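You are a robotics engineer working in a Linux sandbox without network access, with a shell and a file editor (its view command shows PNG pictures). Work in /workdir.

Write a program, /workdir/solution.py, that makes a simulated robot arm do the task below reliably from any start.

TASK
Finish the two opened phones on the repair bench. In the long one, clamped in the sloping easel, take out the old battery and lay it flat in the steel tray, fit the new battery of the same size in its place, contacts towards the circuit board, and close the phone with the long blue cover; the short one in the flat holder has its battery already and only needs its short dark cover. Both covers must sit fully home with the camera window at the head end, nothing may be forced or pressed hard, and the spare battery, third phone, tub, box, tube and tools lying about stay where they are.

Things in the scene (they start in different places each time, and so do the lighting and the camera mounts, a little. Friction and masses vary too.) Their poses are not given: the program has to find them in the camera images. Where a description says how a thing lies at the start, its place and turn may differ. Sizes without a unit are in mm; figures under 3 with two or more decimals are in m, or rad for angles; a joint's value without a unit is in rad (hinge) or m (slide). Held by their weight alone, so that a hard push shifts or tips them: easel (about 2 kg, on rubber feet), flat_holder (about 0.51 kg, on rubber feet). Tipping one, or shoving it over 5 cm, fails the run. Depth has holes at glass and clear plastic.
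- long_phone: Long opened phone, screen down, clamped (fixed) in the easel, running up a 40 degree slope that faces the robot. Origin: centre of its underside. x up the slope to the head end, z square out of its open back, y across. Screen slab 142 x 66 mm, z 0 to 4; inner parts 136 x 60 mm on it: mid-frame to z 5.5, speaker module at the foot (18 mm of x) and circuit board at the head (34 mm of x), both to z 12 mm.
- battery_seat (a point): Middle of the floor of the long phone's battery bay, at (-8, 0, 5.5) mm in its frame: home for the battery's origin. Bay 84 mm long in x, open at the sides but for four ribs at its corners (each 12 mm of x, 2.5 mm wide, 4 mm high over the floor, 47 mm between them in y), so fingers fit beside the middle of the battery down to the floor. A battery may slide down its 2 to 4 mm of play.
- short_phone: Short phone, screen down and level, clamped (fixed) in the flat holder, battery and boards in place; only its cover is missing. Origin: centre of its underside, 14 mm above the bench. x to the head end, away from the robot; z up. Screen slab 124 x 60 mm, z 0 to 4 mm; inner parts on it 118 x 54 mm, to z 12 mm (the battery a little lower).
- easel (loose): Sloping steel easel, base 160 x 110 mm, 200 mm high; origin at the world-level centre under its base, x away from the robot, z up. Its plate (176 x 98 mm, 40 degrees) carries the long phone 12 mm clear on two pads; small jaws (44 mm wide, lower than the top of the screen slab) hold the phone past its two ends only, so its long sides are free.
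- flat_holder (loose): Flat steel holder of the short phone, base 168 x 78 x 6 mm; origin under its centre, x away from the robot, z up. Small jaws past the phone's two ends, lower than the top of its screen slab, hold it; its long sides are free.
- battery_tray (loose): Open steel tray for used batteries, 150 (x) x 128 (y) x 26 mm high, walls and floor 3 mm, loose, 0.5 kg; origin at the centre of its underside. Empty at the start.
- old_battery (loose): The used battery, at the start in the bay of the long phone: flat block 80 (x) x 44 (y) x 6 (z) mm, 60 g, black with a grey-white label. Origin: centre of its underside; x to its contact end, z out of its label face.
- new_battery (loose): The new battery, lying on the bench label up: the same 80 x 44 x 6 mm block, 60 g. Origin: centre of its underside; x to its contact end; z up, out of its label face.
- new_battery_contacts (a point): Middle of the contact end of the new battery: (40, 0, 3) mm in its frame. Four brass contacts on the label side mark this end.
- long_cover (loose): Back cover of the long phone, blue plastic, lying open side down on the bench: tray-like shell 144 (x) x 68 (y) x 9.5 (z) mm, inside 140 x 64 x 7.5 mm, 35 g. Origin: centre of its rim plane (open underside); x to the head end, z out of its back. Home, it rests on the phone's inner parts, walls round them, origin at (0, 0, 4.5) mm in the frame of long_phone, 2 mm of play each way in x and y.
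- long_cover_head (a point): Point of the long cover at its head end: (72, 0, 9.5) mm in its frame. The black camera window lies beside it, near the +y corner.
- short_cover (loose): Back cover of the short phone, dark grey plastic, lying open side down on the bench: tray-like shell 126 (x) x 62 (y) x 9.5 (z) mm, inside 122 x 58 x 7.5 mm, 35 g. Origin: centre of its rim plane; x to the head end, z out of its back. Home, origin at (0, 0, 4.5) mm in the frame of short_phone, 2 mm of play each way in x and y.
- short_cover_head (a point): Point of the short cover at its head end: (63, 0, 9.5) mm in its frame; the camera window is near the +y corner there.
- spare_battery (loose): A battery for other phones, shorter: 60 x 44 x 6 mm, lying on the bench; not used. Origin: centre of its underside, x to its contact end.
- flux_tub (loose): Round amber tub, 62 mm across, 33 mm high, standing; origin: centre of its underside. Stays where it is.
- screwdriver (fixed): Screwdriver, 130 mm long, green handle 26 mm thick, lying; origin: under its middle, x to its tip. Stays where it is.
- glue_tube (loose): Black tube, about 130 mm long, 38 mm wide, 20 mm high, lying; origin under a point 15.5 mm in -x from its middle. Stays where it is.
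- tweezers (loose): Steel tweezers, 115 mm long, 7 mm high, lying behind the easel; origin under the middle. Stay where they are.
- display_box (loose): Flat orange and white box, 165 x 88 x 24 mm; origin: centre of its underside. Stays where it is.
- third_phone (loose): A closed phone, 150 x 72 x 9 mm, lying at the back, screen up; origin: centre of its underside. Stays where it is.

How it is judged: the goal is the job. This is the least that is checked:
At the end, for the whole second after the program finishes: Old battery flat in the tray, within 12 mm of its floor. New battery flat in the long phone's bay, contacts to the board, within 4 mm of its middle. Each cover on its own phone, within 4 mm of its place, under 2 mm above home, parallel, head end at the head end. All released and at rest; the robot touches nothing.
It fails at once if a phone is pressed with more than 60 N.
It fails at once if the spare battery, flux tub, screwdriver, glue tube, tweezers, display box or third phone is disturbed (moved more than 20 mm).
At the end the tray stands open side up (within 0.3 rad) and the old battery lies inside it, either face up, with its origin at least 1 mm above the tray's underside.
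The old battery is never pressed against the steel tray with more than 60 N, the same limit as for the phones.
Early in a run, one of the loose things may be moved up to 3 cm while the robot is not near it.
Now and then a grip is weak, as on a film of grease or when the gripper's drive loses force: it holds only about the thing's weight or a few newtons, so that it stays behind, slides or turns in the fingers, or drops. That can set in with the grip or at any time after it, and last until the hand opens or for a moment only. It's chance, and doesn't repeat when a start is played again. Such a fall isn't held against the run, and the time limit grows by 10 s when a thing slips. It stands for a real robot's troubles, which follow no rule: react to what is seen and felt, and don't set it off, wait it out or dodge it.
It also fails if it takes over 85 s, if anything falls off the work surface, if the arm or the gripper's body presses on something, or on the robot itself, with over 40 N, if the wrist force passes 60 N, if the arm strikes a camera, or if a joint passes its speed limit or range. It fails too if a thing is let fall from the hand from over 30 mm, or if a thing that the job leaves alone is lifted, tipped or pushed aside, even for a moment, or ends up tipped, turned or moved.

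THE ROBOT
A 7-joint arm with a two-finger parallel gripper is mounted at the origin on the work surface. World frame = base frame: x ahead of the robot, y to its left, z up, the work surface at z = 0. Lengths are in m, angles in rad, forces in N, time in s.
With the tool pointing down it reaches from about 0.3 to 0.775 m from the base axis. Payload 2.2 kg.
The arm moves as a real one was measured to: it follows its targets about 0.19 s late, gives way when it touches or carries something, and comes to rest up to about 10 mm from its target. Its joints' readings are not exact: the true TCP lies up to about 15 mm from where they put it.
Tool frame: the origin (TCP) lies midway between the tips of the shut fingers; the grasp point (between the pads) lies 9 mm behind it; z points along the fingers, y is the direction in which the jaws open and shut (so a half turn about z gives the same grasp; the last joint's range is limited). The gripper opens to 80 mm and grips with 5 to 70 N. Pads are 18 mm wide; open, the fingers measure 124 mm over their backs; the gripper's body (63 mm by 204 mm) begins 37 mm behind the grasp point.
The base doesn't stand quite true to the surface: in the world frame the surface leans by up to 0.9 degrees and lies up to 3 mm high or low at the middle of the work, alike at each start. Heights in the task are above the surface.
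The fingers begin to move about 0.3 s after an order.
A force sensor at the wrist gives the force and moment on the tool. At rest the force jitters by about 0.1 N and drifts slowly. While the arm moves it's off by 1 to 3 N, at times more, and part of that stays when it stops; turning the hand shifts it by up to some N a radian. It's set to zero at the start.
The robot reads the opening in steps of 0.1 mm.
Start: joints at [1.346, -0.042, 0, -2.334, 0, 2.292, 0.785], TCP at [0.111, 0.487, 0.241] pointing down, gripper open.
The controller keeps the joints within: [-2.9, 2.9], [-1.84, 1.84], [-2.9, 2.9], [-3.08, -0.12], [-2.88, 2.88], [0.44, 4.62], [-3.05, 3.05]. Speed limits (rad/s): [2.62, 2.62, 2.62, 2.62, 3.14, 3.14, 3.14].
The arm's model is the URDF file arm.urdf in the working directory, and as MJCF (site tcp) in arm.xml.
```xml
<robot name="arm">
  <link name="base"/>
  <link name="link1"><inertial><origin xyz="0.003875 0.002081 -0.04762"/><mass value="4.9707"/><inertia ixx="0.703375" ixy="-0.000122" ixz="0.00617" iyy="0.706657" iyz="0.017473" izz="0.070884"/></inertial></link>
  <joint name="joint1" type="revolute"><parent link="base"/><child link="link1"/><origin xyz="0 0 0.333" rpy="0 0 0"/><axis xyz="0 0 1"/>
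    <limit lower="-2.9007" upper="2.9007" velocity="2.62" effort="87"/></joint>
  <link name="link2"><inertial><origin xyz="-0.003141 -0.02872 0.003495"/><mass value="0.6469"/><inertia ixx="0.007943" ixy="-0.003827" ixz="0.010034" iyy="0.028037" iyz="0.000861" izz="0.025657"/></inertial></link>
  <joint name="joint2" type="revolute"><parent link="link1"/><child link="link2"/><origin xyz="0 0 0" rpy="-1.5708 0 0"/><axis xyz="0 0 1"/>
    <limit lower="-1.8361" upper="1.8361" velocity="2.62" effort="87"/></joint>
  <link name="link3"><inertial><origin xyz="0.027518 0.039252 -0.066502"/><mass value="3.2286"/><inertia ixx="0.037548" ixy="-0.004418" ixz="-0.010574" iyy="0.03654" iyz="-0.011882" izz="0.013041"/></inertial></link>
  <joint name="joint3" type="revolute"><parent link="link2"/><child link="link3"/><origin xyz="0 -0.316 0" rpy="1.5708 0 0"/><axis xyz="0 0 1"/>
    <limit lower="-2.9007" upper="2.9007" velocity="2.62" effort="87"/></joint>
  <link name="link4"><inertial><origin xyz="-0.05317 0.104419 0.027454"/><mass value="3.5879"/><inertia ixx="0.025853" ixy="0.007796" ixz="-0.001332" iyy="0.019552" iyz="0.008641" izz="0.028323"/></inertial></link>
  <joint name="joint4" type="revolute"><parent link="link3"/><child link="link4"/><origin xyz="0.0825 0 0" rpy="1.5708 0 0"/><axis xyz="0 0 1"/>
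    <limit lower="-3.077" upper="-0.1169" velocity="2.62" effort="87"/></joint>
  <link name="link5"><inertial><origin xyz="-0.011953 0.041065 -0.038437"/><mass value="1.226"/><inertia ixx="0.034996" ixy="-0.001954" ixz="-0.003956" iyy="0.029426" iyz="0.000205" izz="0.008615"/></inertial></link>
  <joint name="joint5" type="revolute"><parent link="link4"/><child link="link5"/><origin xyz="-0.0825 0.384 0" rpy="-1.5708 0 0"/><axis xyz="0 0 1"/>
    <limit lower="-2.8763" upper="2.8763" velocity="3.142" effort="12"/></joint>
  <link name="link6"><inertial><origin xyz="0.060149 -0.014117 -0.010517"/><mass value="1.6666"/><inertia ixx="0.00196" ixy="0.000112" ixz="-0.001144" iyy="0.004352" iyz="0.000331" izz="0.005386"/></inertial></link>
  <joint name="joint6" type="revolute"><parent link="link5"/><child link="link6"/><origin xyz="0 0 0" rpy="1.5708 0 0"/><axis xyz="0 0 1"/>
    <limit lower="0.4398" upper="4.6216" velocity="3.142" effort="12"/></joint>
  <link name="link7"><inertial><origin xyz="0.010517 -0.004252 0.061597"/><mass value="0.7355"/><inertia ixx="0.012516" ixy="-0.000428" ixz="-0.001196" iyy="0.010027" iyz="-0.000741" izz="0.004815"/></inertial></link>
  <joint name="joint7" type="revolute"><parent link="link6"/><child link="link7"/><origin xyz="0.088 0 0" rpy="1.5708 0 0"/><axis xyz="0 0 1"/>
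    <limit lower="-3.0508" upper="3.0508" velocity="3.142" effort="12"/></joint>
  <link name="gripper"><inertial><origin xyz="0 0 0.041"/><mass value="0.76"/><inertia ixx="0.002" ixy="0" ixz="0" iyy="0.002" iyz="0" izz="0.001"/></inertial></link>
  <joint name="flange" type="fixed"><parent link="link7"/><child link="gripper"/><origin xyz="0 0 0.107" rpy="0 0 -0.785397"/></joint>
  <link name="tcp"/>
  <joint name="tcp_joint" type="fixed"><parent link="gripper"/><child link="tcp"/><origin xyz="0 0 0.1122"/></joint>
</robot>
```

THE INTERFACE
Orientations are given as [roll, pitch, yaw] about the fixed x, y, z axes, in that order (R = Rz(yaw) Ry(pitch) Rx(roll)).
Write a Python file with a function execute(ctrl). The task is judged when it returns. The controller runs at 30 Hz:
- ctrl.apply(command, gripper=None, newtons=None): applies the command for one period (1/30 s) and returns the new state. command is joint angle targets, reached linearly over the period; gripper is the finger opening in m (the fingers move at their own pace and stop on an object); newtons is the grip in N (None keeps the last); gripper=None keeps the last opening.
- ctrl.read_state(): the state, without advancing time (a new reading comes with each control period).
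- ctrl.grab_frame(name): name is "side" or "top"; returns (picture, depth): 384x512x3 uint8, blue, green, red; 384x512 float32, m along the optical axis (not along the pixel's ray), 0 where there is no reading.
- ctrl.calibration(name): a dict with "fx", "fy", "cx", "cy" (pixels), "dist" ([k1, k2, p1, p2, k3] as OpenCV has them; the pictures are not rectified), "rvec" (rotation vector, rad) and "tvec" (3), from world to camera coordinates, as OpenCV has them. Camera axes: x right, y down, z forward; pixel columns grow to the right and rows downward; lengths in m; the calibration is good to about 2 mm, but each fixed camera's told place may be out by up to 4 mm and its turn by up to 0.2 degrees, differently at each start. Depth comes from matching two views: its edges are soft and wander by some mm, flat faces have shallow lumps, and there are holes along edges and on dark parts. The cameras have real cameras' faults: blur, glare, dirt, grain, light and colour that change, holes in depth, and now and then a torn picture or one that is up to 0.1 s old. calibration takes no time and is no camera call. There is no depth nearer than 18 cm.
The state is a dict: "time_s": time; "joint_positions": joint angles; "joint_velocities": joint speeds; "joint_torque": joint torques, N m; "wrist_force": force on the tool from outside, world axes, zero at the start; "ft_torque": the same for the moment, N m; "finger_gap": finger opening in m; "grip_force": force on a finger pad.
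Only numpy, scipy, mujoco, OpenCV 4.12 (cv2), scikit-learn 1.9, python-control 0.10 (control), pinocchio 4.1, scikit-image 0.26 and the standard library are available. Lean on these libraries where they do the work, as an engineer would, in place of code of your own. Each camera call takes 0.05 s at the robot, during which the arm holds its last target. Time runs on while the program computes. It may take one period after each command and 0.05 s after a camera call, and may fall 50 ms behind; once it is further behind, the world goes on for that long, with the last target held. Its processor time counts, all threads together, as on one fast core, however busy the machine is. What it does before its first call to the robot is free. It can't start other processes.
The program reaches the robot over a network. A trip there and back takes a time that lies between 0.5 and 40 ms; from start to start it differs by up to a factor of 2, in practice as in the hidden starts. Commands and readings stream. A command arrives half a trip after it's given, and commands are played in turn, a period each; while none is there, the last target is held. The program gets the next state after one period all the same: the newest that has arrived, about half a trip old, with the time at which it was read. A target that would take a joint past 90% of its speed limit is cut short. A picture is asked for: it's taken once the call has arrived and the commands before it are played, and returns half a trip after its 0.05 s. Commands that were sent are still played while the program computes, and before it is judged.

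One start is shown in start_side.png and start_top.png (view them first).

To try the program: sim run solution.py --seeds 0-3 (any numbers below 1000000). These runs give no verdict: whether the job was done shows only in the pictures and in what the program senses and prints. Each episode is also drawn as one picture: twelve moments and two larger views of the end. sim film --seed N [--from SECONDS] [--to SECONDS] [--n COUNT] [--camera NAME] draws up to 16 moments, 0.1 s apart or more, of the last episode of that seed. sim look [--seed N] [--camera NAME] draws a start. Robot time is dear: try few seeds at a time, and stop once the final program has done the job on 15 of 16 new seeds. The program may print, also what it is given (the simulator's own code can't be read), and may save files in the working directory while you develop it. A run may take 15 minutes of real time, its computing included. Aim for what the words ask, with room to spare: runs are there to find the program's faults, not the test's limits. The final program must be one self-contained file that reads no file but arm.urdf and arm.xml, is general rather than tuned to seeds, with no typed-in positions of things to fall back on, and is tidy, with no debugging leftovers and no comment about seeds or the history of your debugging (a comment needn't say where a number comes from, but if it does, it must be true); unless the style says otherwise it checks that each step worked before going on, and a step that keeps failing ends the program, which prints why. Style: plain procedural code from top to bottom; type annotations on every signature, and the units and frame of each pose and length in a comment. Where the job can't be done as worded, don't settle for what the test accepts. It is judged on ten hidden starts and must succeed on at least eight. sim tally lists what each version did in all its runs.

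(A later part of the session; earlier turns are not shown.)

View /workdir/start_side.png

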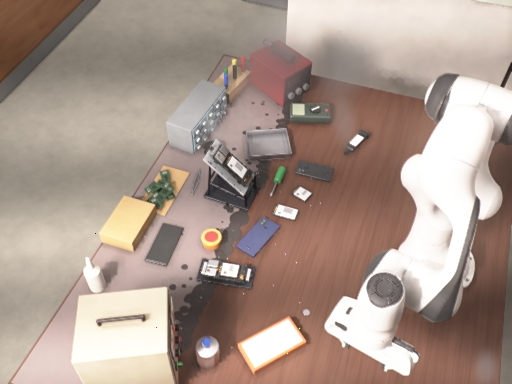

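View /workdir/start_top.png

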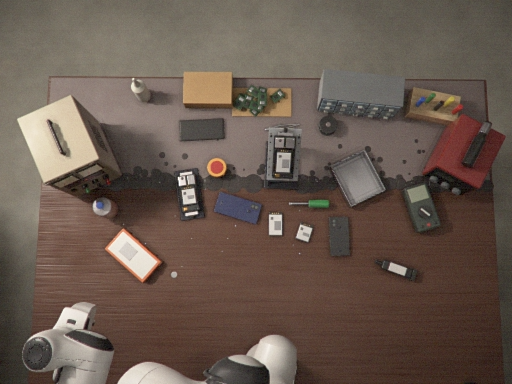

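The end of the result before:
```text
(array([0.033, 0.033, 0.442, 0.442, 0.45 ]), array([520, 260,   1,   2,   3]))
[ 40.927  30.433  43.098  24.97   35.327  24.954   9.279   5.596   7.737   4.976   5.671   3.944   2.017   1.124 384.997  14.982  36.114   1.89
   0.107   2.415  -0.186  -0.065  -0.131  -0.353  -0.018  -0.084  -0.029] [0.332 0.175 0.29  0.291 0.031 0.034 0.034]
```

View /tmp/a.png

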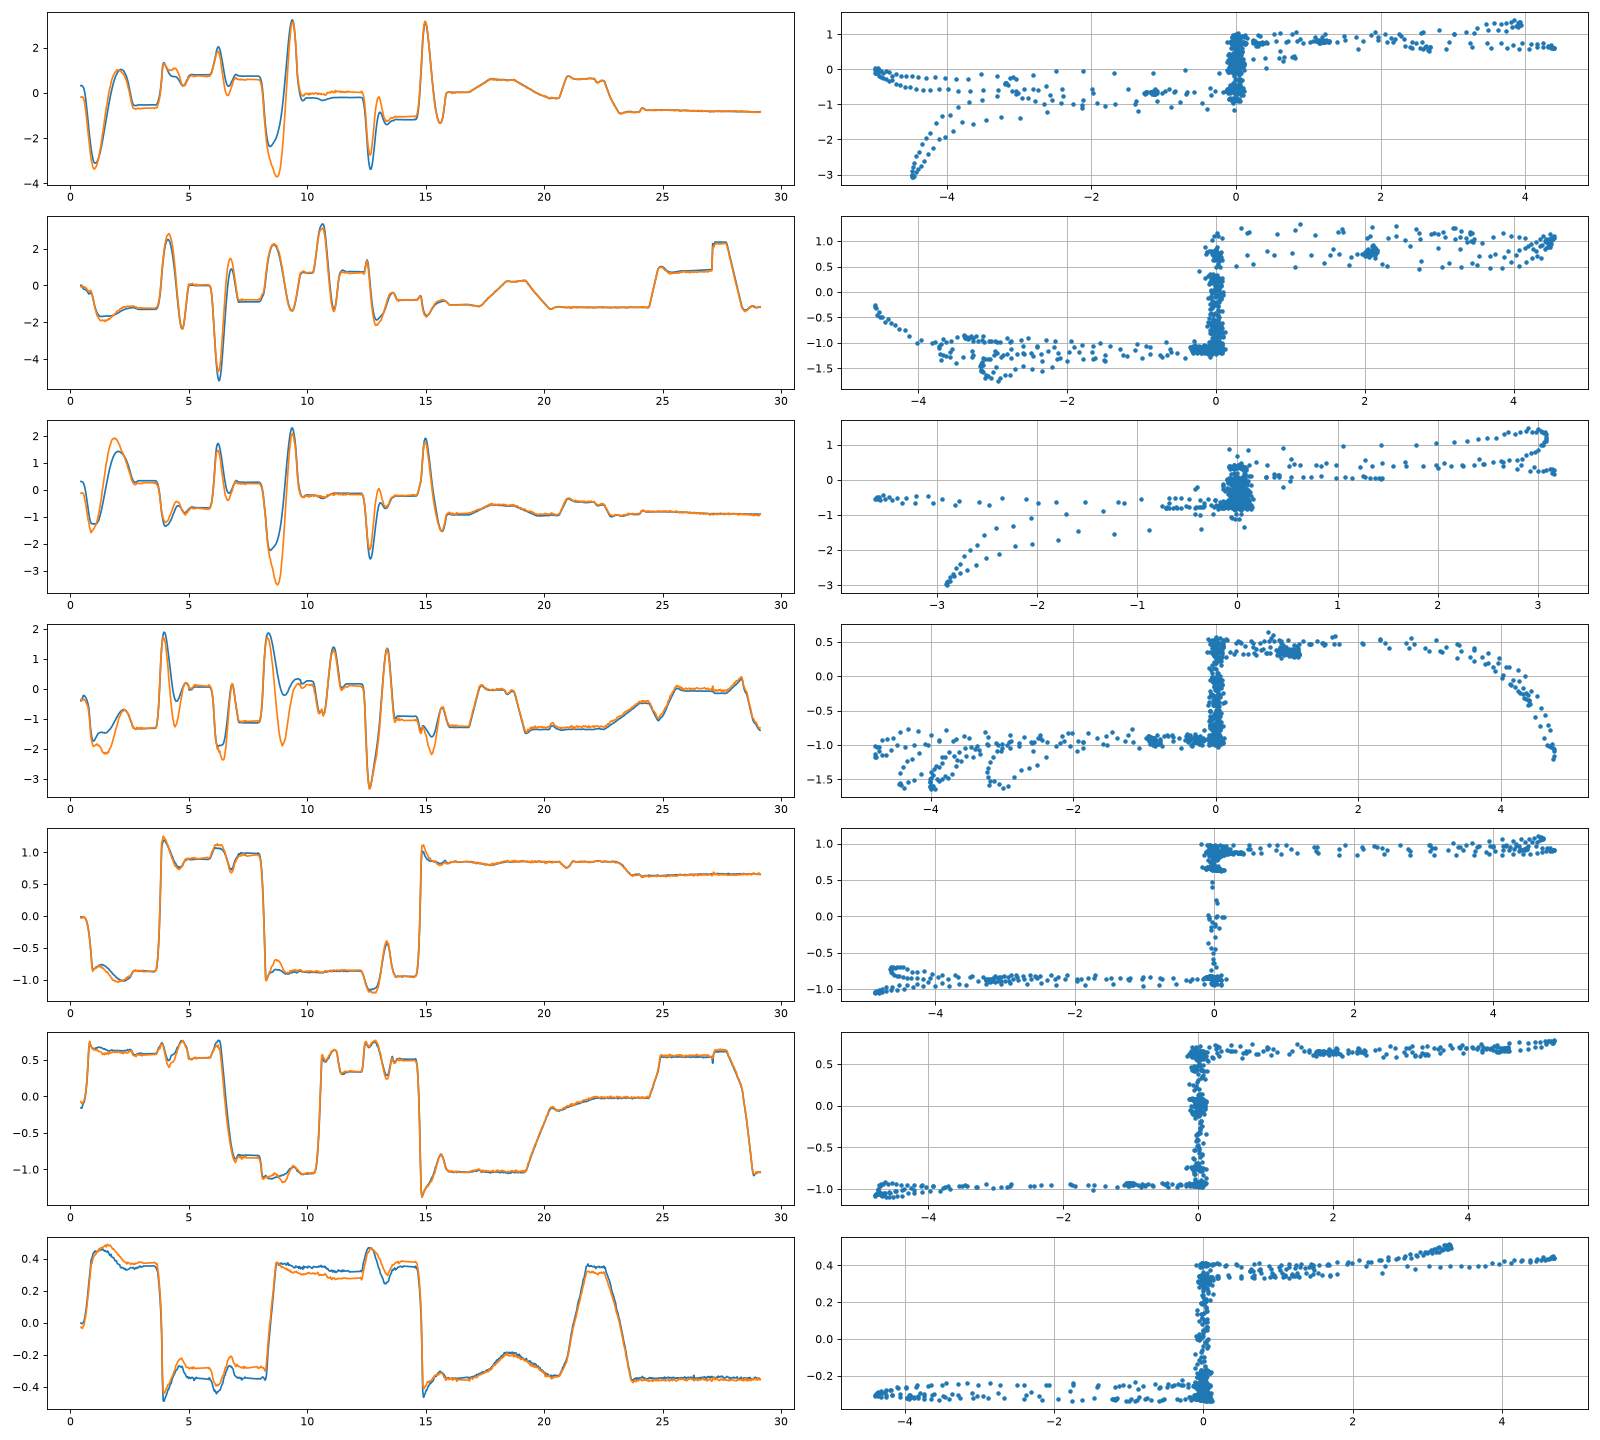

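```bash
cd /workdir; cat > dev/armsim.py <<'E'
import numpy as np, mujoco
XML=open('/workdir/arm.xml').read().replace('<worldbody>','<option timestep="0.0033333333" gravity="0 0 0" integrator="implicitfast"/><worldbody>').replace('<site name="tcp"','<site name="fl"/><site name="tcp"')
X0=np.r_[4,6,5,5,3,2,1, .8,1.05,.55,.7,.88,.8,.35, np.zeros(7), 400,37,2,2.0]
KQ=np.array([40,30,50,25,35,25,10.])
class Arm:
    def __init__(s,q,x=X0):
        s.m=m=mujoco.MjModel.from_xml_string(XML); s.d=mujoco.MjData(m); s.x=x
        m.dof_damping[:]=x[:7]; m.dof_frictionloss[:]=x[7:14]; m.dof_solimp[:]=[.999,.9999,.001,.5,2]; m.dof_solref[:]=[.007,1]
        s.d.qpos[:]=q; s.h=[q.copy()]*8; s.J=np.zeros((6,7)); s.K=np.repeat([x[21],15],3); s.D=np.repeat(x[22:24],3); mujoco.mj_forward(m,s.d)
    def step(s,qc):
        s.h=s.h[1:]+[qc.copy()]; m,d,J=s.m,s.d,s.J
        mujoco.mj_jacSite(m,d,J[:3],J[3:],0); K=np.diag(KQ)+J.T@(s.K[:,None]*J); Dm=J.T@(s.D[:,None]*J)
        for i in range(10):
            u=6+(i+.5)/10-s.x[24]; k=int(u); c=s.h[k]+(s.h[k+1]-s.h[k])*(u-k)
            d.qfrc_applied[:]=K@(c-d.qpos)-Dm@d.qvel+s.x[14:21]+d.qfrc_bias; mujoco.mj_step(m,d)
        return d.qpos.copy(),d.qvel.copy()
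if __name__=='__main__':
    import pickle; from scipy.optimize import least_squares
    np.set_printoptions(suppress=True,precision=3,linewidth=150)
    log=pickle.load(open('/workdir/data/exp1.pkl','rb'))[0][:-52]
    qc=np.array([l[1] for l in log]); q=np.array([l[2]['joint_positions'] for l in log])
    def res(x):
        a=Arm(q[0],x); return (np.array([a.step(c)[0] for c in qc])-q).ravel()
    print(res(X0).reshape(-1,7).std(0)*1e3)
    r=least_squares(lambda y:res(y-1),X0+1,diff_step=3e-3,x_scale=np.abs(X0)+.5,max_nfev=15); print(r.x-1,r.fun.reshape(-1,7).std(0)*1e3); np.save('/workdir/data/arm.npy',r.x-1)
E
time python dev/armsim.py
```

```text
[14.105 10.582  7.934 10.188 15.201  7.765  9.89 ]
[  5.776   7.41    6.252   5.775   3.946   1.945   1.255   0.745   1.046   0.631   0.77    0.898   0.796   0.344   0.024   0.156   0.269   0.265
   0.001   0.118  -0.021 418.228  37.865   2.115   2.466] [2.172 3.164 1.367 3.231 1.078 1.428 1.847]

real	0m18.646s
user	0m21.291s
sys	0m0.131s
```

```bash
cd /workdir; cat > dev/tune.py <<'E'
import sys; sys.path.insert(0,'dev')
from armsim import *; from exp1 import ik,fk,Rot,M,D
import matplotlib; matplotlib.use('Agg'); import matplotlib.pyplot as plt
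from scipy.optimize import minimize
np.set_printoptions(suppress=True,precision=3,linewidth=150)
XF=np.load('data/arm.npy'); DT=1/30
def down(yaw,pitch=0,roll=0): return Rot.from_euler('z',yaw).as_matrix()@Rot.from_euler('y',-pitch).as_matrix()@Rot.from_euler('x',roll).as_matrix()@np.diag([1.,-1,-1])
q=np.array([1.346,-.042,0,-2.334,0,2.292,.785]); Q=[q]; fine=[0]
def seg(p,R,T,hold,f,lin=False):
    q0=Q[-1]; q1=ik(np.array(p),R,q0); n=int(T*30)
    for i in range(1,n+1):
        u=i/n; Q.append(q0+(q1-q0)*(u if lin else 10*u**3-15*u**4+6*u**5)); fine.append(f)
    for i in range(hold): Q.append(q1); fine.append(1 if i>7 else f)
for p,y,pt in (([.6,.03,.17],.1,.7),([.54,-.345,.06],0,0),([.38,.25,.04],1.2,0)):
    p=np.array(p); R=down(y,pt); seg(p-R[:,2]*.06,R,1.8,3,0); seg(p,R,.7,10,0); p=p+R[:,2]*.015; seg(p,R,1,8,1,True)
    p=p+R[:,0]*.006+R[:,1]*.006; seg(p,R,.6,6,1,True); R=down(y,pt+.04,.09); seg(p,R,.6,6,1); p=p+R[:,2]*.008; seg(p,R,.6,20,1,True); seg(p-R[:,2]*.06,R,.6,0,0)
Q=np.array(Q); fine=np.array(fine)>0
DQ=np.array([5.8,7.4,6.2,5.8,3.9,1.95,1.25]); FR=np.array([.75,1.05,.63,.77,.9,.8,.34])
pre=[]
for q in Q:
    J=fk(q)[2].copy(); Jt=J.copy(); J[:3]+=np.cross(J[3:].T,-.1122*J[3:,6]).T; mujoco.mj_forward(M,D); m=np.zeros((7,7))
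    for i in range(7): mujoco.mj_mulM(M,D,m[i],np.eye(7)[i])
    pre.append((np.linalg.inv(np.diag(KQ)+J.T@np.diag([410]*3+[15]*3)@J),np.diag(DQ)+J.T@np.diag([37]*3+[2]*3)@J,m,Jt))
def run(P,x,seed=0):
    kp,ki,c,lam,v0,kd,pr=P; rng=np.random.default_rng(seed)
    a=Arm(Q[0],x); q,v=Q[0],np.zeros(7); I=np.zeros(7); E=[]
    for k in range(len(Q)):
        h=lambda j:Q[max(k-j,0)]
        Ki,Dm,m,Jt=pre[k]; vr=(h(0)-h(2))/2/DT; ar=(h(0)-2*h(1)+h(2))/DT**2
        e=h(4)-q; ev=(h(3)-h(5))/2/DT-v; E.append(Jt@e); ep=e+pr*ev
        I=np.clip(I+ki*DT*np.linalg.solve(Ki,np.clip(ep,-.004,.004)),-.6*FR,.6*FR)
        u=Dm@vr+m@ar+c*FR*np.tanh((vr+lam*ep)/v0)+I
        q,v=a.step(h(1)+kp*ep+Ki@u); v=v+rng.normal(0,.001,7)
    return np.array(E)
def variants():
    for dl,fs,b in((2.0,.88,1),(2.5,1,0),(3.2,1.12,-1),(3.2,.9,1)):
        x=XF.copy(); x[24]=dl; x[7:14]*=fs; x[14:21]*=b; yield x
def cost(l):
    return sum(np.sqrt(((E[fine]*[1,1,1,.1,.1,.1])**2).sum(1).mean())+.1*np.sqrt((E[:,:3]**2).sum(1).mean()) for E in (run(np.exp(l),x) for x in variants()))*250
P=np.array([1,3,.85,4,.01,1,.06]); print(cost(np.log(P)))
r=minimize(cost,np.log(P),method='Nelder-Mead',options=dict(maxfev=150,initial_simplex=np.log(P)+np.r_[np.zeros((1,7)),np.eye(7)*.4])); P=np.exp(r.x); print(P,r.fun)
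f,ax=plt.subplots(8,1,figsize=(20,18))
for i,x in enumerate(variants()):
    E=run(P,x); ax[2*i].plot(E[:,:3]*1e3); ax[2*i].plot(fine*2.5,'k:'); ax[2*i].set_ylim(-3,3); ax[2*i+1].plot(E[:,3:]*57.3); ax[2*i+1].set_ylim(-1,1); print(abs(E).max(0))
for a in ax:a.grid()
plt.tight_layout();plt.savefig('/tmp/a.png',dpi=80)
E
time python dev/tune.py
```

View /tmp/a.png

```text
1.0539393145373768
[0.703 2.538 0.911 8.057 0.001 3.988 0.108] 0.7916066125959719
[0.001 0.001 0.001 0.002 0.001 0.002]
[0.004 0.005 0.003 0.005 0.007 0.011]
[0.012 0.015 0.007 0.014 0.021 0.028]
[0.011 0.014 0.006 0.011 0.019 0.029]

real	1m9.955s
user	1m10.331s
sys	0m0.172s
```

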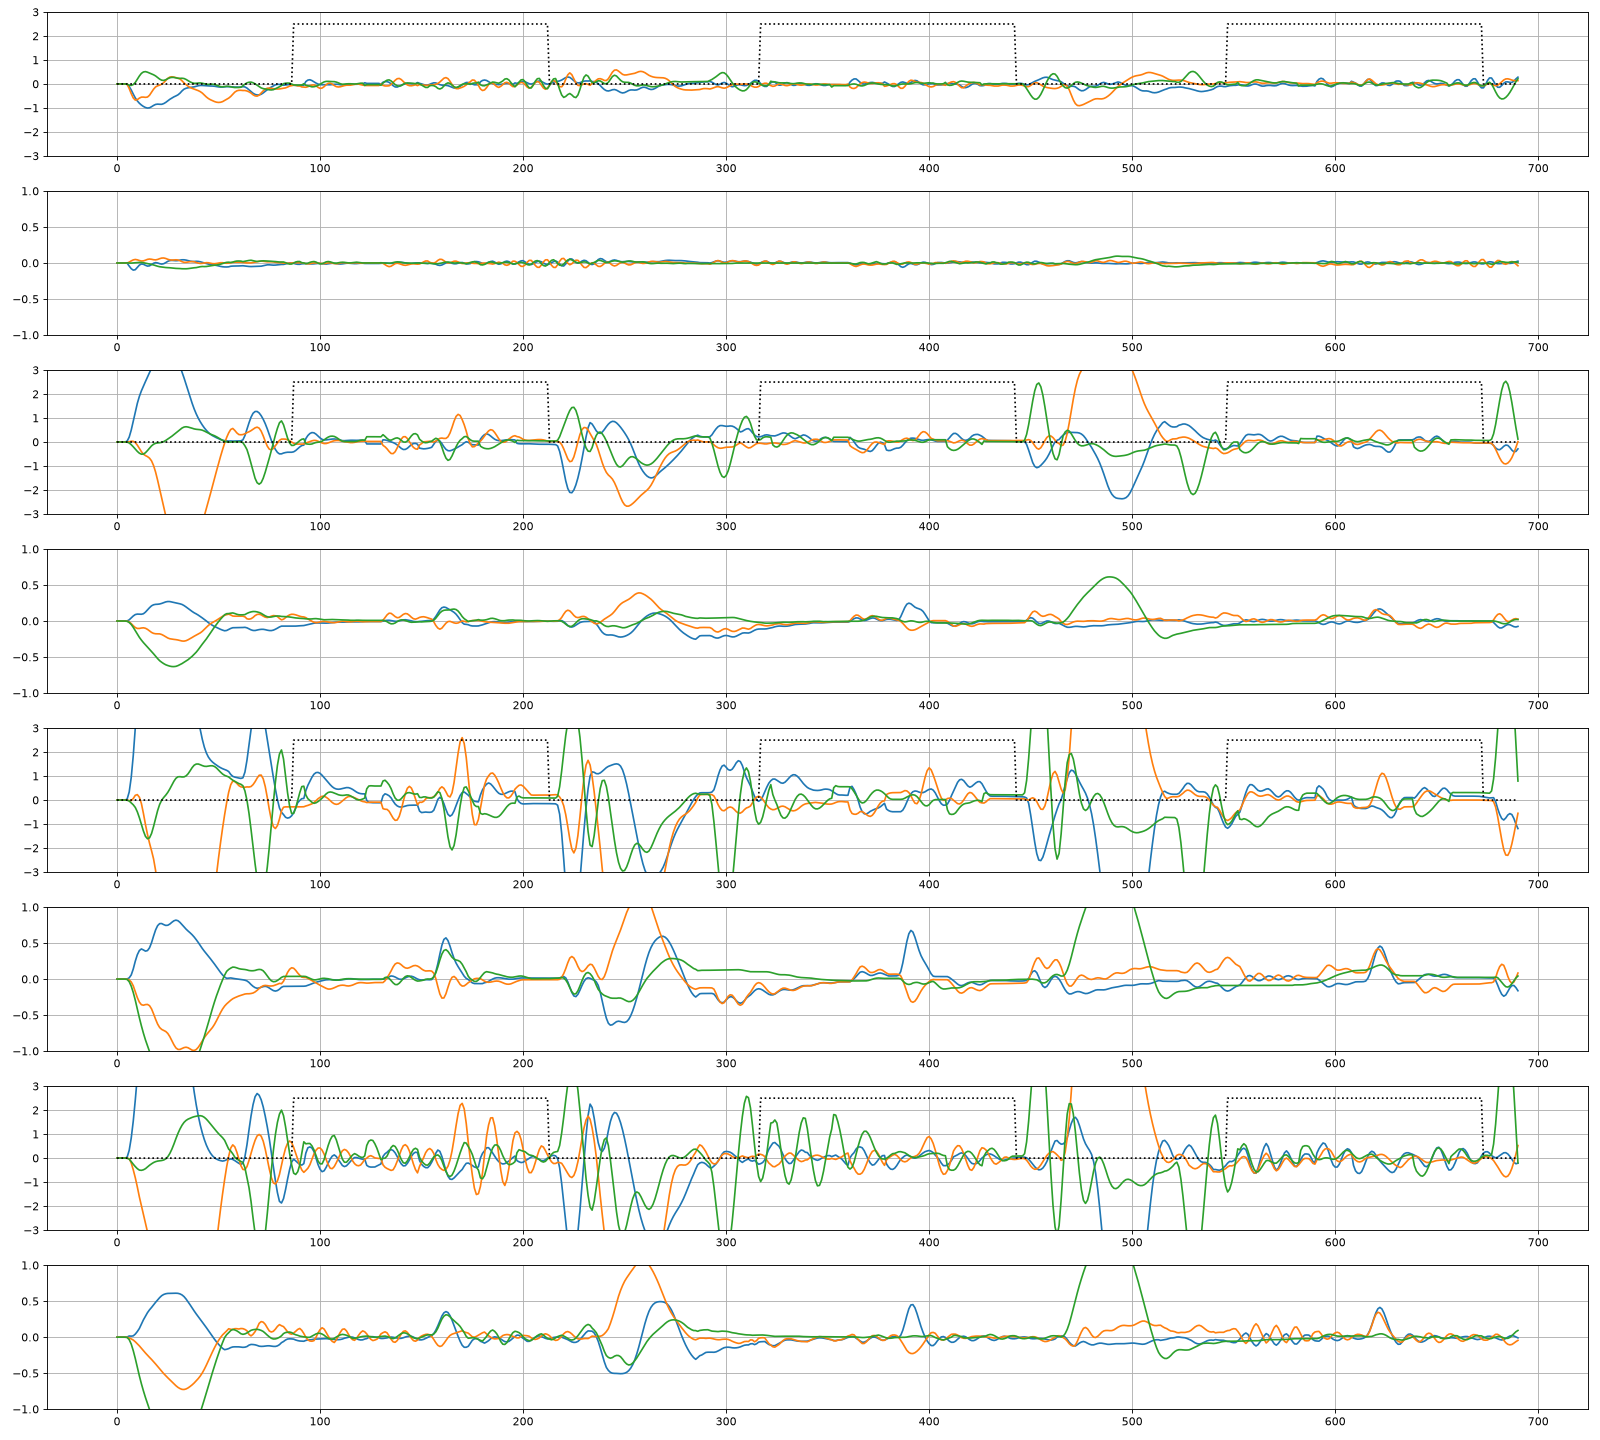

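```bash
cd /workdir; sim run dev/rec.py --seeds 12-23 | grep -c rec_; cat > dev/learn.py <<'E'
import sys; sys.path.insert(0,'/workdir/dev')
from common import *
from scipy.spatial.transform import Rotation as Rot
from scipy.optimize import minimize
R=recs()
B=np.eye(4); B[:3,:3]=Rot.from_rotvec([.0048,-.0135,0]).as_matrix(); B[:3,3]=[0,0,-.0065]
def pose(x,y,a,z=0,pitch=0):
    T=np.eye(4); T[:3,:3]=Rot.from_euler('ZY',[a,-pitch]).as_matrix(); T[:3,3]=[x,y,z]; return B@T
def rect(c,I,T,L,W,res,z=0):
    xs=np.arange(L,-L-1e-9,-res); ys=np.arange(W,-W-1e-9,-res)
    P=np.stack(np.broadcast_arrays(xs[:,None],ys[None],z),-1)@T[:3,:3].T+T[:3,3]; uv=proj(c,P).astype(np.float32)
    return cv2.remap(I,uv[...,0],uv[...,1],cv2.INTER_CUBIC)
def tmpl(rs,L,W,res):
    X,Y=np.meshgrid(np.arange(L,-L-1e-9,-res)*1e3,np.arange(W,-W-1e-9,-res)*1e3,indexing='ij'); t=np.zeros(X.shape,np.float32)
    for x0,x1,y0,y1,v in rs:
        a=np.clip(np.minimum(X-x0,x1-X)/4+.5,0,1)*np.clip(np.minimum(Y-y0,y1-Y)/4+.5,0,1); t=t*(1-a)+a*v
    return t.astype(np.float32)
SP={'bat':([(-37,32,-20,20,1),(-18,10,-15,5,.7),(16,24,7,14,.3)],.046,.028,.006,0,range(0,360,10),(.45,0,.17,.25)),
 'short':([(-30,20,-20,20,1),(30,58,2,26,.7),(30,58,-26,-2,.7),(63,71,-22,22,.7),(-71,-63,-22,22,.7)],.08,.036,.026,0,range(-20,21,5),(.55,0,.2,.5)),
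 'long':([(-88,88,-49,49,.5),(-71,71,-33,33,0),(-46,23,-20,20,1),(36,66,2,28,.5),(36,66,-28,-2,.5)],.085,.046,.135,.698,range(-20,21,5),(.65,0,.2,.2))}
if __name__=='__main__':
  out={}
  for name,(rs,L,W,z,pt,angs,(cx,cy,hx,hy)) in SP.items():
    ps=[];ims=[]
    for d in R:
        c=d['cal']['top']; I,_=avg(d,'top'); g=I.mean(2); res=.0025; best=(-1,)
        t=tmpl(rs,L,W,res)
        if pt: t=cv2.resize(t,None,fx=1,fy=.9)
        h=max(hx,hy)
        for a in angs:
            T=pose(cx,cy,np.radians(a),z); o=rect(c,g,T,h,h,res); s=cv2.matchTemplate(o,t,cv2.TM_CCOEFF_NORMED); _,v,_,(j,i)=cv2.minMaxLoc(s)
            if v>best[0]:
                p=np.linalg.inv(B)@T@[h-(i+t.shape[0]/2)*res,h-(j+t.shape[1]/2)*res,0,1]; best=(v,p[0],p[1],np.radians(a))
        ps.append(best[1:])
    t=tmpl(rs,L,W,.001); Is=[avg(d,'top')[0] for d in R]
    for it in range(2):
        for k,d in enumerate(R):
            g=Is[k].mean(2)
            f=lambda x:-np.corrcoef(rect(d['cal']['top'],g,pose(*x,z,pt),L,W,.001).ravel(),t.ravel())[0,1]
            r=minimize(f,ps[k],method='Nelder-Mead',options=dict(initial_simplex=ps[k]+np.r_[np.zeros((1,3)),np.diag([.003,.003,.04])],xatol=5e-5,fatol=1e-5)); ps[k]=r.x
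            if it: print(name,k,r.x.round(3),round(-r.fun,2))
        t=np.mean([rect(d['cal']['top'],I.mean(2),pose(*p,z,pt),L,W,.001) for d,I,p in zip(R,Is,ps)],0)
    out[name]=ps
  pickle.dump(out,open('/workdir/data/poses.pkl','wb'))
E
time python dev/learn.py | paste - - - 
```

```text
12
bat 0 [0.515 0.18  0.933] 0.99	bat 1 [0.516 0.058 5.066] 0.98	bat 2 [0.428 0.124 0.478] 0.99
bat 3 [ 0.484 -0.069  0.004] 0.98	bat 4 [ 0.488 -0.01   3.224] 0.99	bat 5 [ 0.535 -0.051  2.489] 0.99
bat 6 [0.526 0.094 4.339] 0.98	bat 7 [0.479 0.019 2.352] 0.99	bat 8 [0.431 0.048 1.915] 0.99
bat 9 [ 0.468 -0.05   0.406] 0.97	bat 10 [ 0.521 -0.039  1.626] 0.98	bat 11 [ 0.434 -0.039  0.769] 0.98
bat 12 [0.479 0.034 6.173] 0.99	bat 13 [0.537 0.112 0.191] 0.99	bat 14 [ 0.439 -0.082  5.857] 0.94
bat 15 [ 0.471 -0.078  0.822] 0.95	bat 16 [0.457 0.061 4.645] 0.93	bat 17 [ 0.499 -0.035  5.144] 0.97
bat 18 [0.43  0.004 0.633] 0.99	bat 19 [0.545 0.005 2.581] 0.99	bat 20 [ 0.418 -0.16   0.146] 0.98
bat 21 [ 0.522 -0.049  2.708] 0.92	bat 22 [ 0.443 -0.104  1.569] 0.99	bat 23 [0.439 0.024 5.887] 1.0
short 0 [0.497 0.399 0.016] 0.94	short 1 [ 0.504 -0.324 -0.201] 0.98	short 2 [ 0.592 -0.36  -0.135] 0.97
short 3 [ 0.545 -0.345  0.014] 0.97	short 4 [ 0.606 -0.349 -0.102] 0.97	short 5 [ 0.505  0.39  -0.011] 0.97
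short 6 [ 0.595 -0.284  0.143] 0.98	short 7 [ 0.574  0.248 -0.085] 0.98	short 8 [ 0.557 -0.369 -0.099] 0.98
short 9 [ 0.611 -0.372 -0.174] 0.97	short 10 [ 0.537  0.338 -0.064] 0.98	short 11 [0.486 0.391 0.007] 0.95
short 12 [0.572 0.213 0.014] 0.96	short 13 [ 0.512  0.417 -0.165] 0.95	short 14 [0.667 0.255 0.135] 0.96
short 15 [0.564 0.285 0.141] 0.95	short 16 [0.585 0.357 0.103] 0.94	short 17 [0.451 0.302 0.079] 0.97
short 18 [0.543 0.382 0.043] 0.97	short 19 [ 0.495  0.426 -0.019] 0.95	short 20 [ 0.535 -0.326 -0.085] 0.97
short 21 [ 0.649  0.271 -0.06 ] 0.98	short 22 [ 0.648  0.203 -0.18 ] 0.96	short 23 [ 0.574 -0.318  0.074] 0.97
long 0 [0.635 0.052 0.157] 0.85	long 1 [ 0.68  -0.016 -0.174] 0.97	long 2 [ 0.588  0.046 -0.149] 0.98
long 3 [0.679 0.029 0.032] 0.99	long 4 [ 0.684  0.025 -0.084] 0.98	long 5 [ 0.684  0.1   -0.154] 0.98
long 6 [ 0.647  0.004 -0.036] 0.96	long 7 [ 0.667  0.086 -0.098] 0.98	long 8 [0.649 0.033 0.102] 0.97
long 9 [0.629 0.019 0.098] 0.97	long 10 [ 0.663 -0.045 -0.13 ] 0.98	long 11 [ 0.565  0.055 -0.168] 0.97
long 12 [ 0.67   0.08  -0.125] 0.93	long 13 [0.527 0.107 0.161] 0.72	long 14 [ 0.525  0.021 -0.089] 0.98
long 15 [ 0.533  0.085 -0.167] 0.97	long 16 [ 0.646  0.005 -0.155] 0.97	long 17 [ 0.603  0.102 -0.06 ] 0.97
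long 18 [ 0.641 -0.097 -0.043] 0.98	long 19 [ 0.535  0.001 -0.596] 0.69	long 20 [ 0.552 -0.001  0.013] 0.97
long 21 [ 0.549  0.065 -0.145] 0.98	long 22 [ 0.622 -0.043  0.056] 0.97	long 23 [ 0.589  0.033 -0.154] 0.97

real	0m19.720s
user	0m30.298s
sys	0m1.160s
```

```bash
cd /workdir; cat > dev/learn2.py <<'E'
import sys; sys.path.insert(0,'/workdir/dev')
from learn import *
import matplotlib; matplotlib.use('Agg'); import matplotlib.pyplot as plt
P=pickle.load(open('/workdir/data/poses.pkl','rb'))
A=[{n:avg(d,n)[0] for n in('top','side')} for d in R]
ok=[k for k in range(24) if k not in(0,13,19)]
# label height on the easel from the two cameras
for z in np.arange(.125,.16,.004):
    s=[]
    for k in ok:
        T=pose(*P['long'][k],.135,.698); c=R[k]['cal']['top']; C=-cv2.Rodrigues(c['rvec'])[0].T@c['tvec']; ray=C-T[:3,3]; T[:3,3]+=ray/ray[2]*(z-.135)
        a=[rect(R[k]['cal'][n],A[k][n].mean(2),T,.06,.03,.002).ravel() for n in('top','side')]; s.append(np.corrcoef(*a)[0,1])
    print(round(z,3),np.mean(s).round(3))
f,ax=plt.subplots(1,3,figsize=(21,13))
for a,(name,L,W) in zip(ax,(('bat',.05,.03),('short',.09,.045),('long',.1,.06))):
    z,pt=SP[name][3:5]
    t=np.mean([rect(R[k]['cal']['top'],A[k]['top'],pose(*P[name][k],z,pt),L,W,.0005) for k in ok],0)
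    a.imshow((t[...,::-1]/255).clip(0,1),extent=[W*1e3,-W*1e3,-L*1e3,L*1e3]); a.set_yticks(np.arange(-L*1e3,L*1e3,5)); a.set_xticks(np.arange(-W*1e3,W*1e3,10)); a.grid(alpha=.25)
plt.tight_layout();plt.savefig('/tmp/a.png',dpi=90)
ims=[ortho(d['cal']['top'],a['top'],res=.0016) for d,a in zip(R[12:],A[12:])]
cv2.imwrite('/tmp/b.png',np.vstack([np.hstack(ims[i:i+3]) for i in range(0,12,3)]).clip(0,255).astype(np.uint8))
E
python dev/learn2.py
```

View /tmp/a.png

View /tmp/b.png

```text
0.125 0.273
0.129 0.4
0.133 0.532
0.137 0.626
0.141 0.65
0.145 0.608
0.149 0.533
0.153 0.454
0.157 0.375
```

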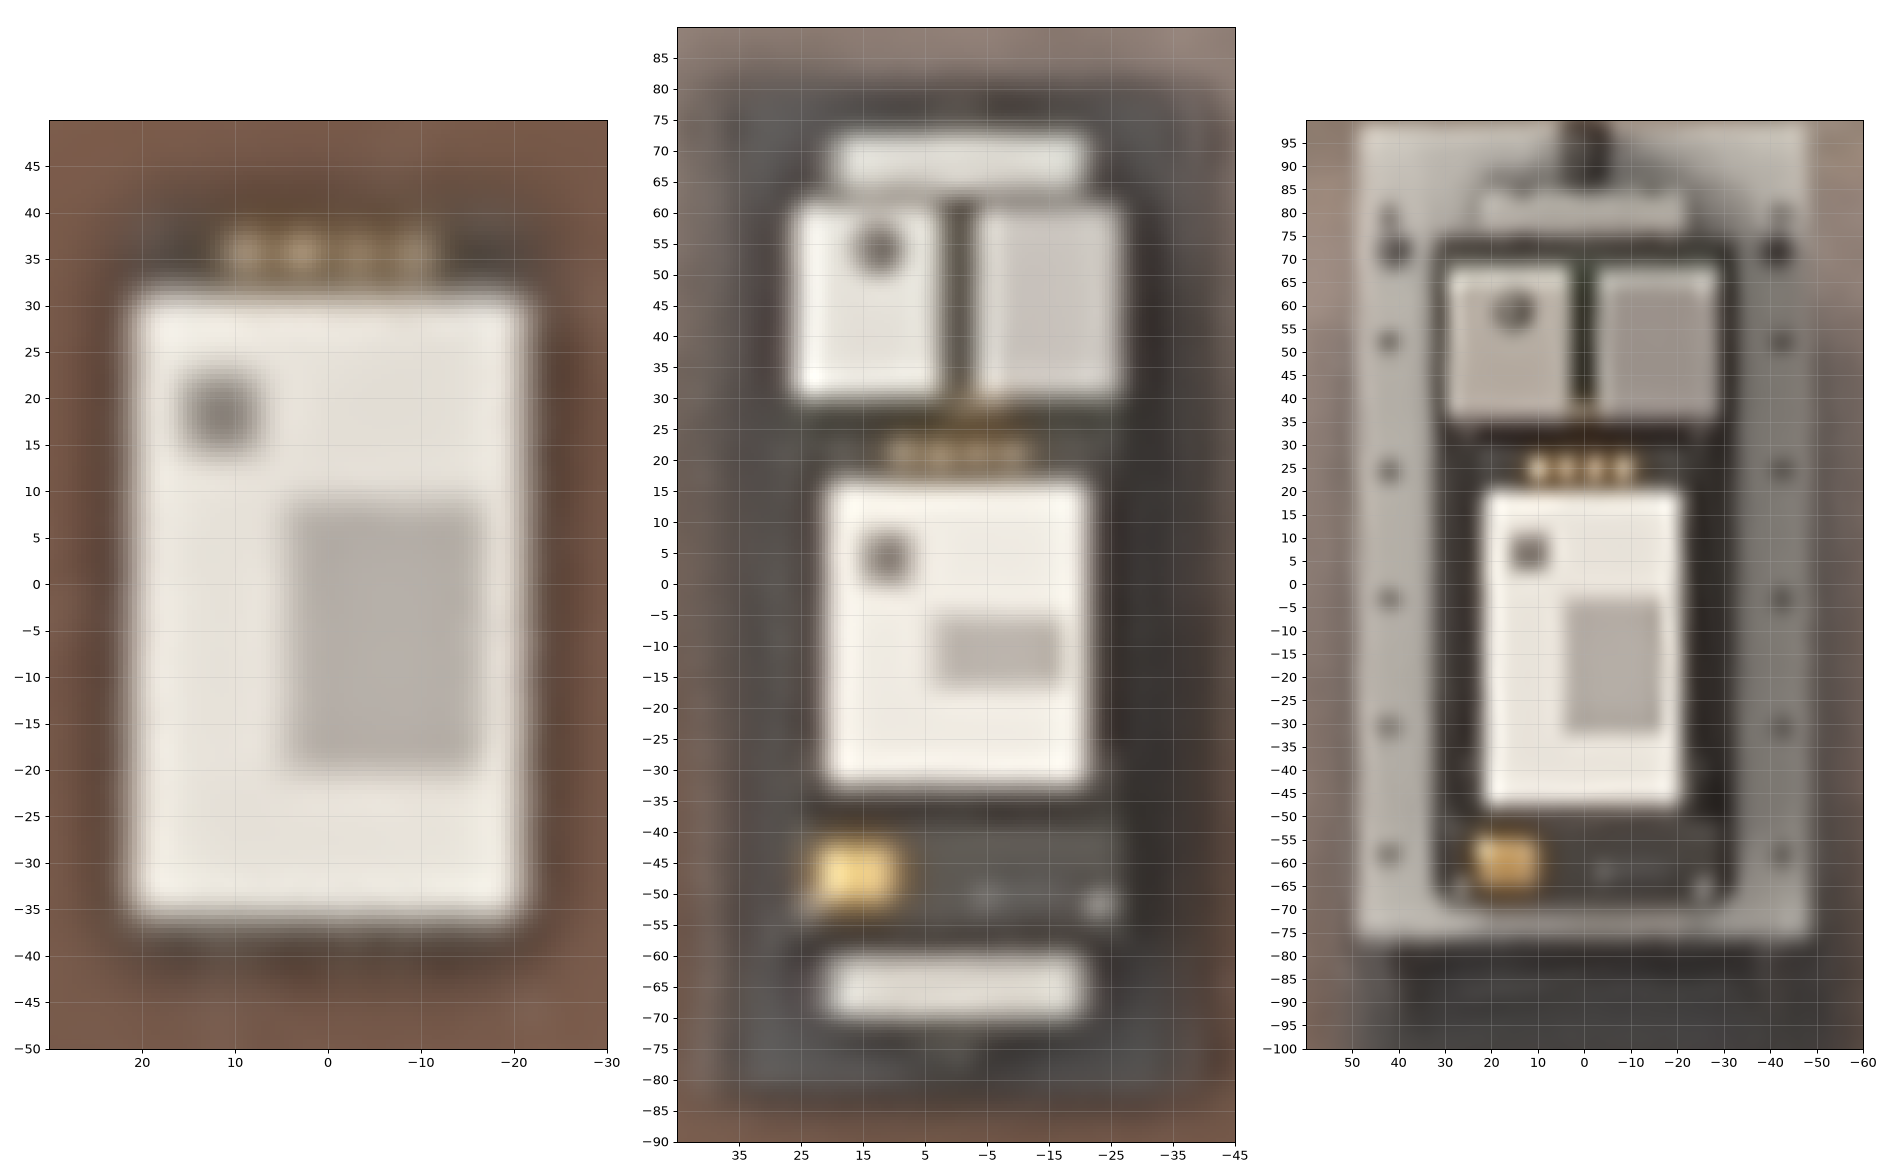

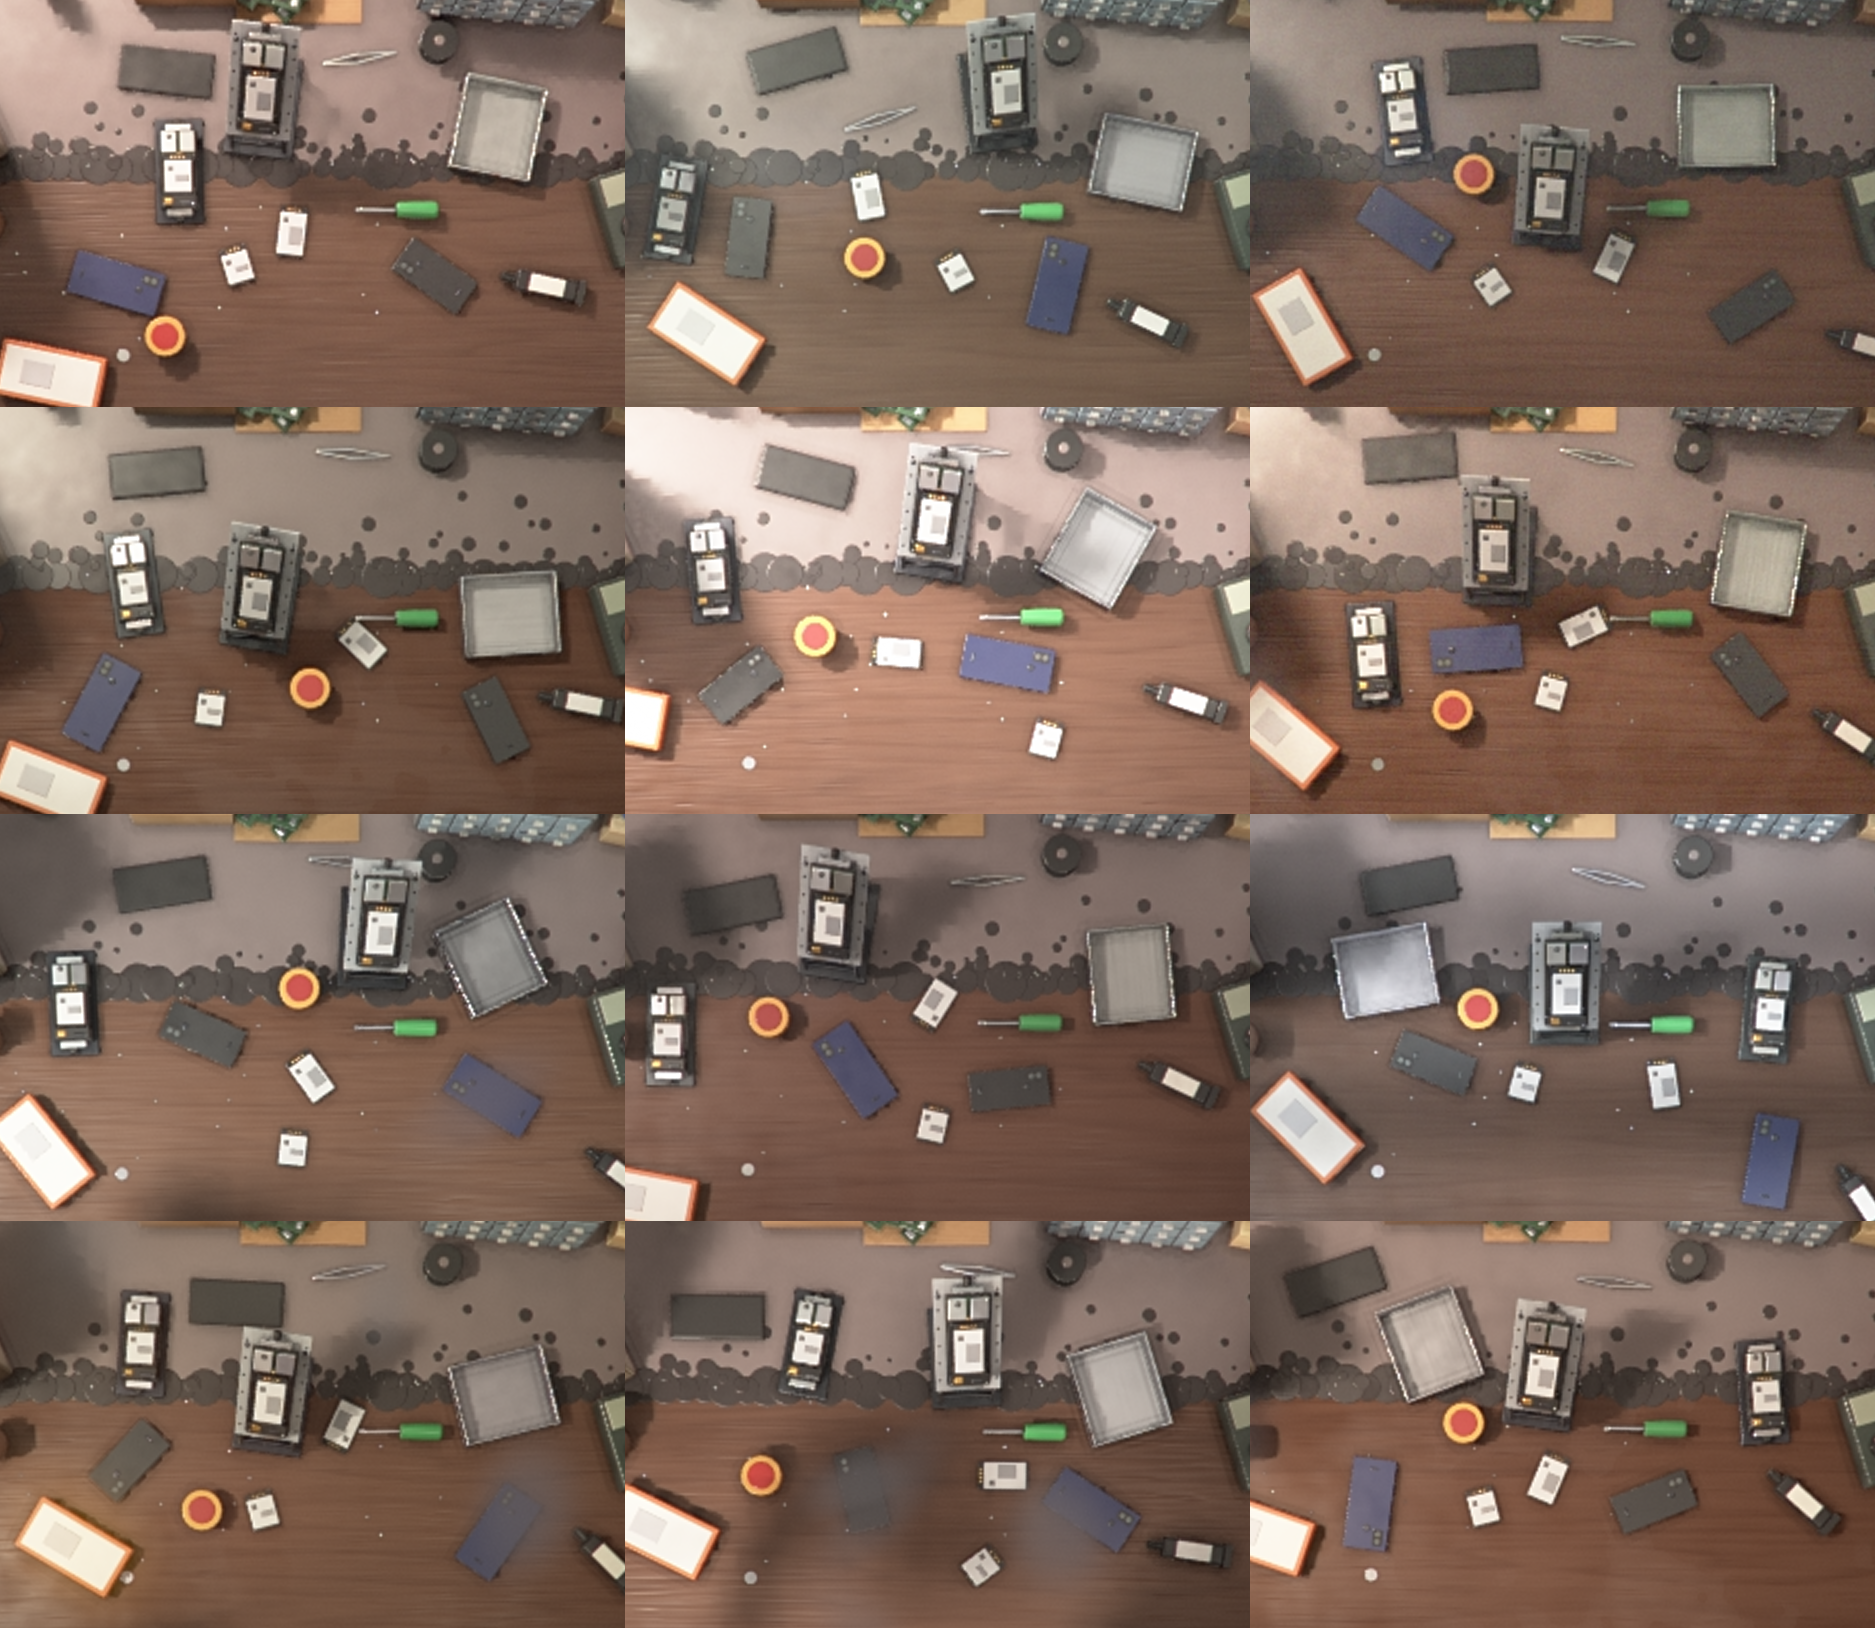

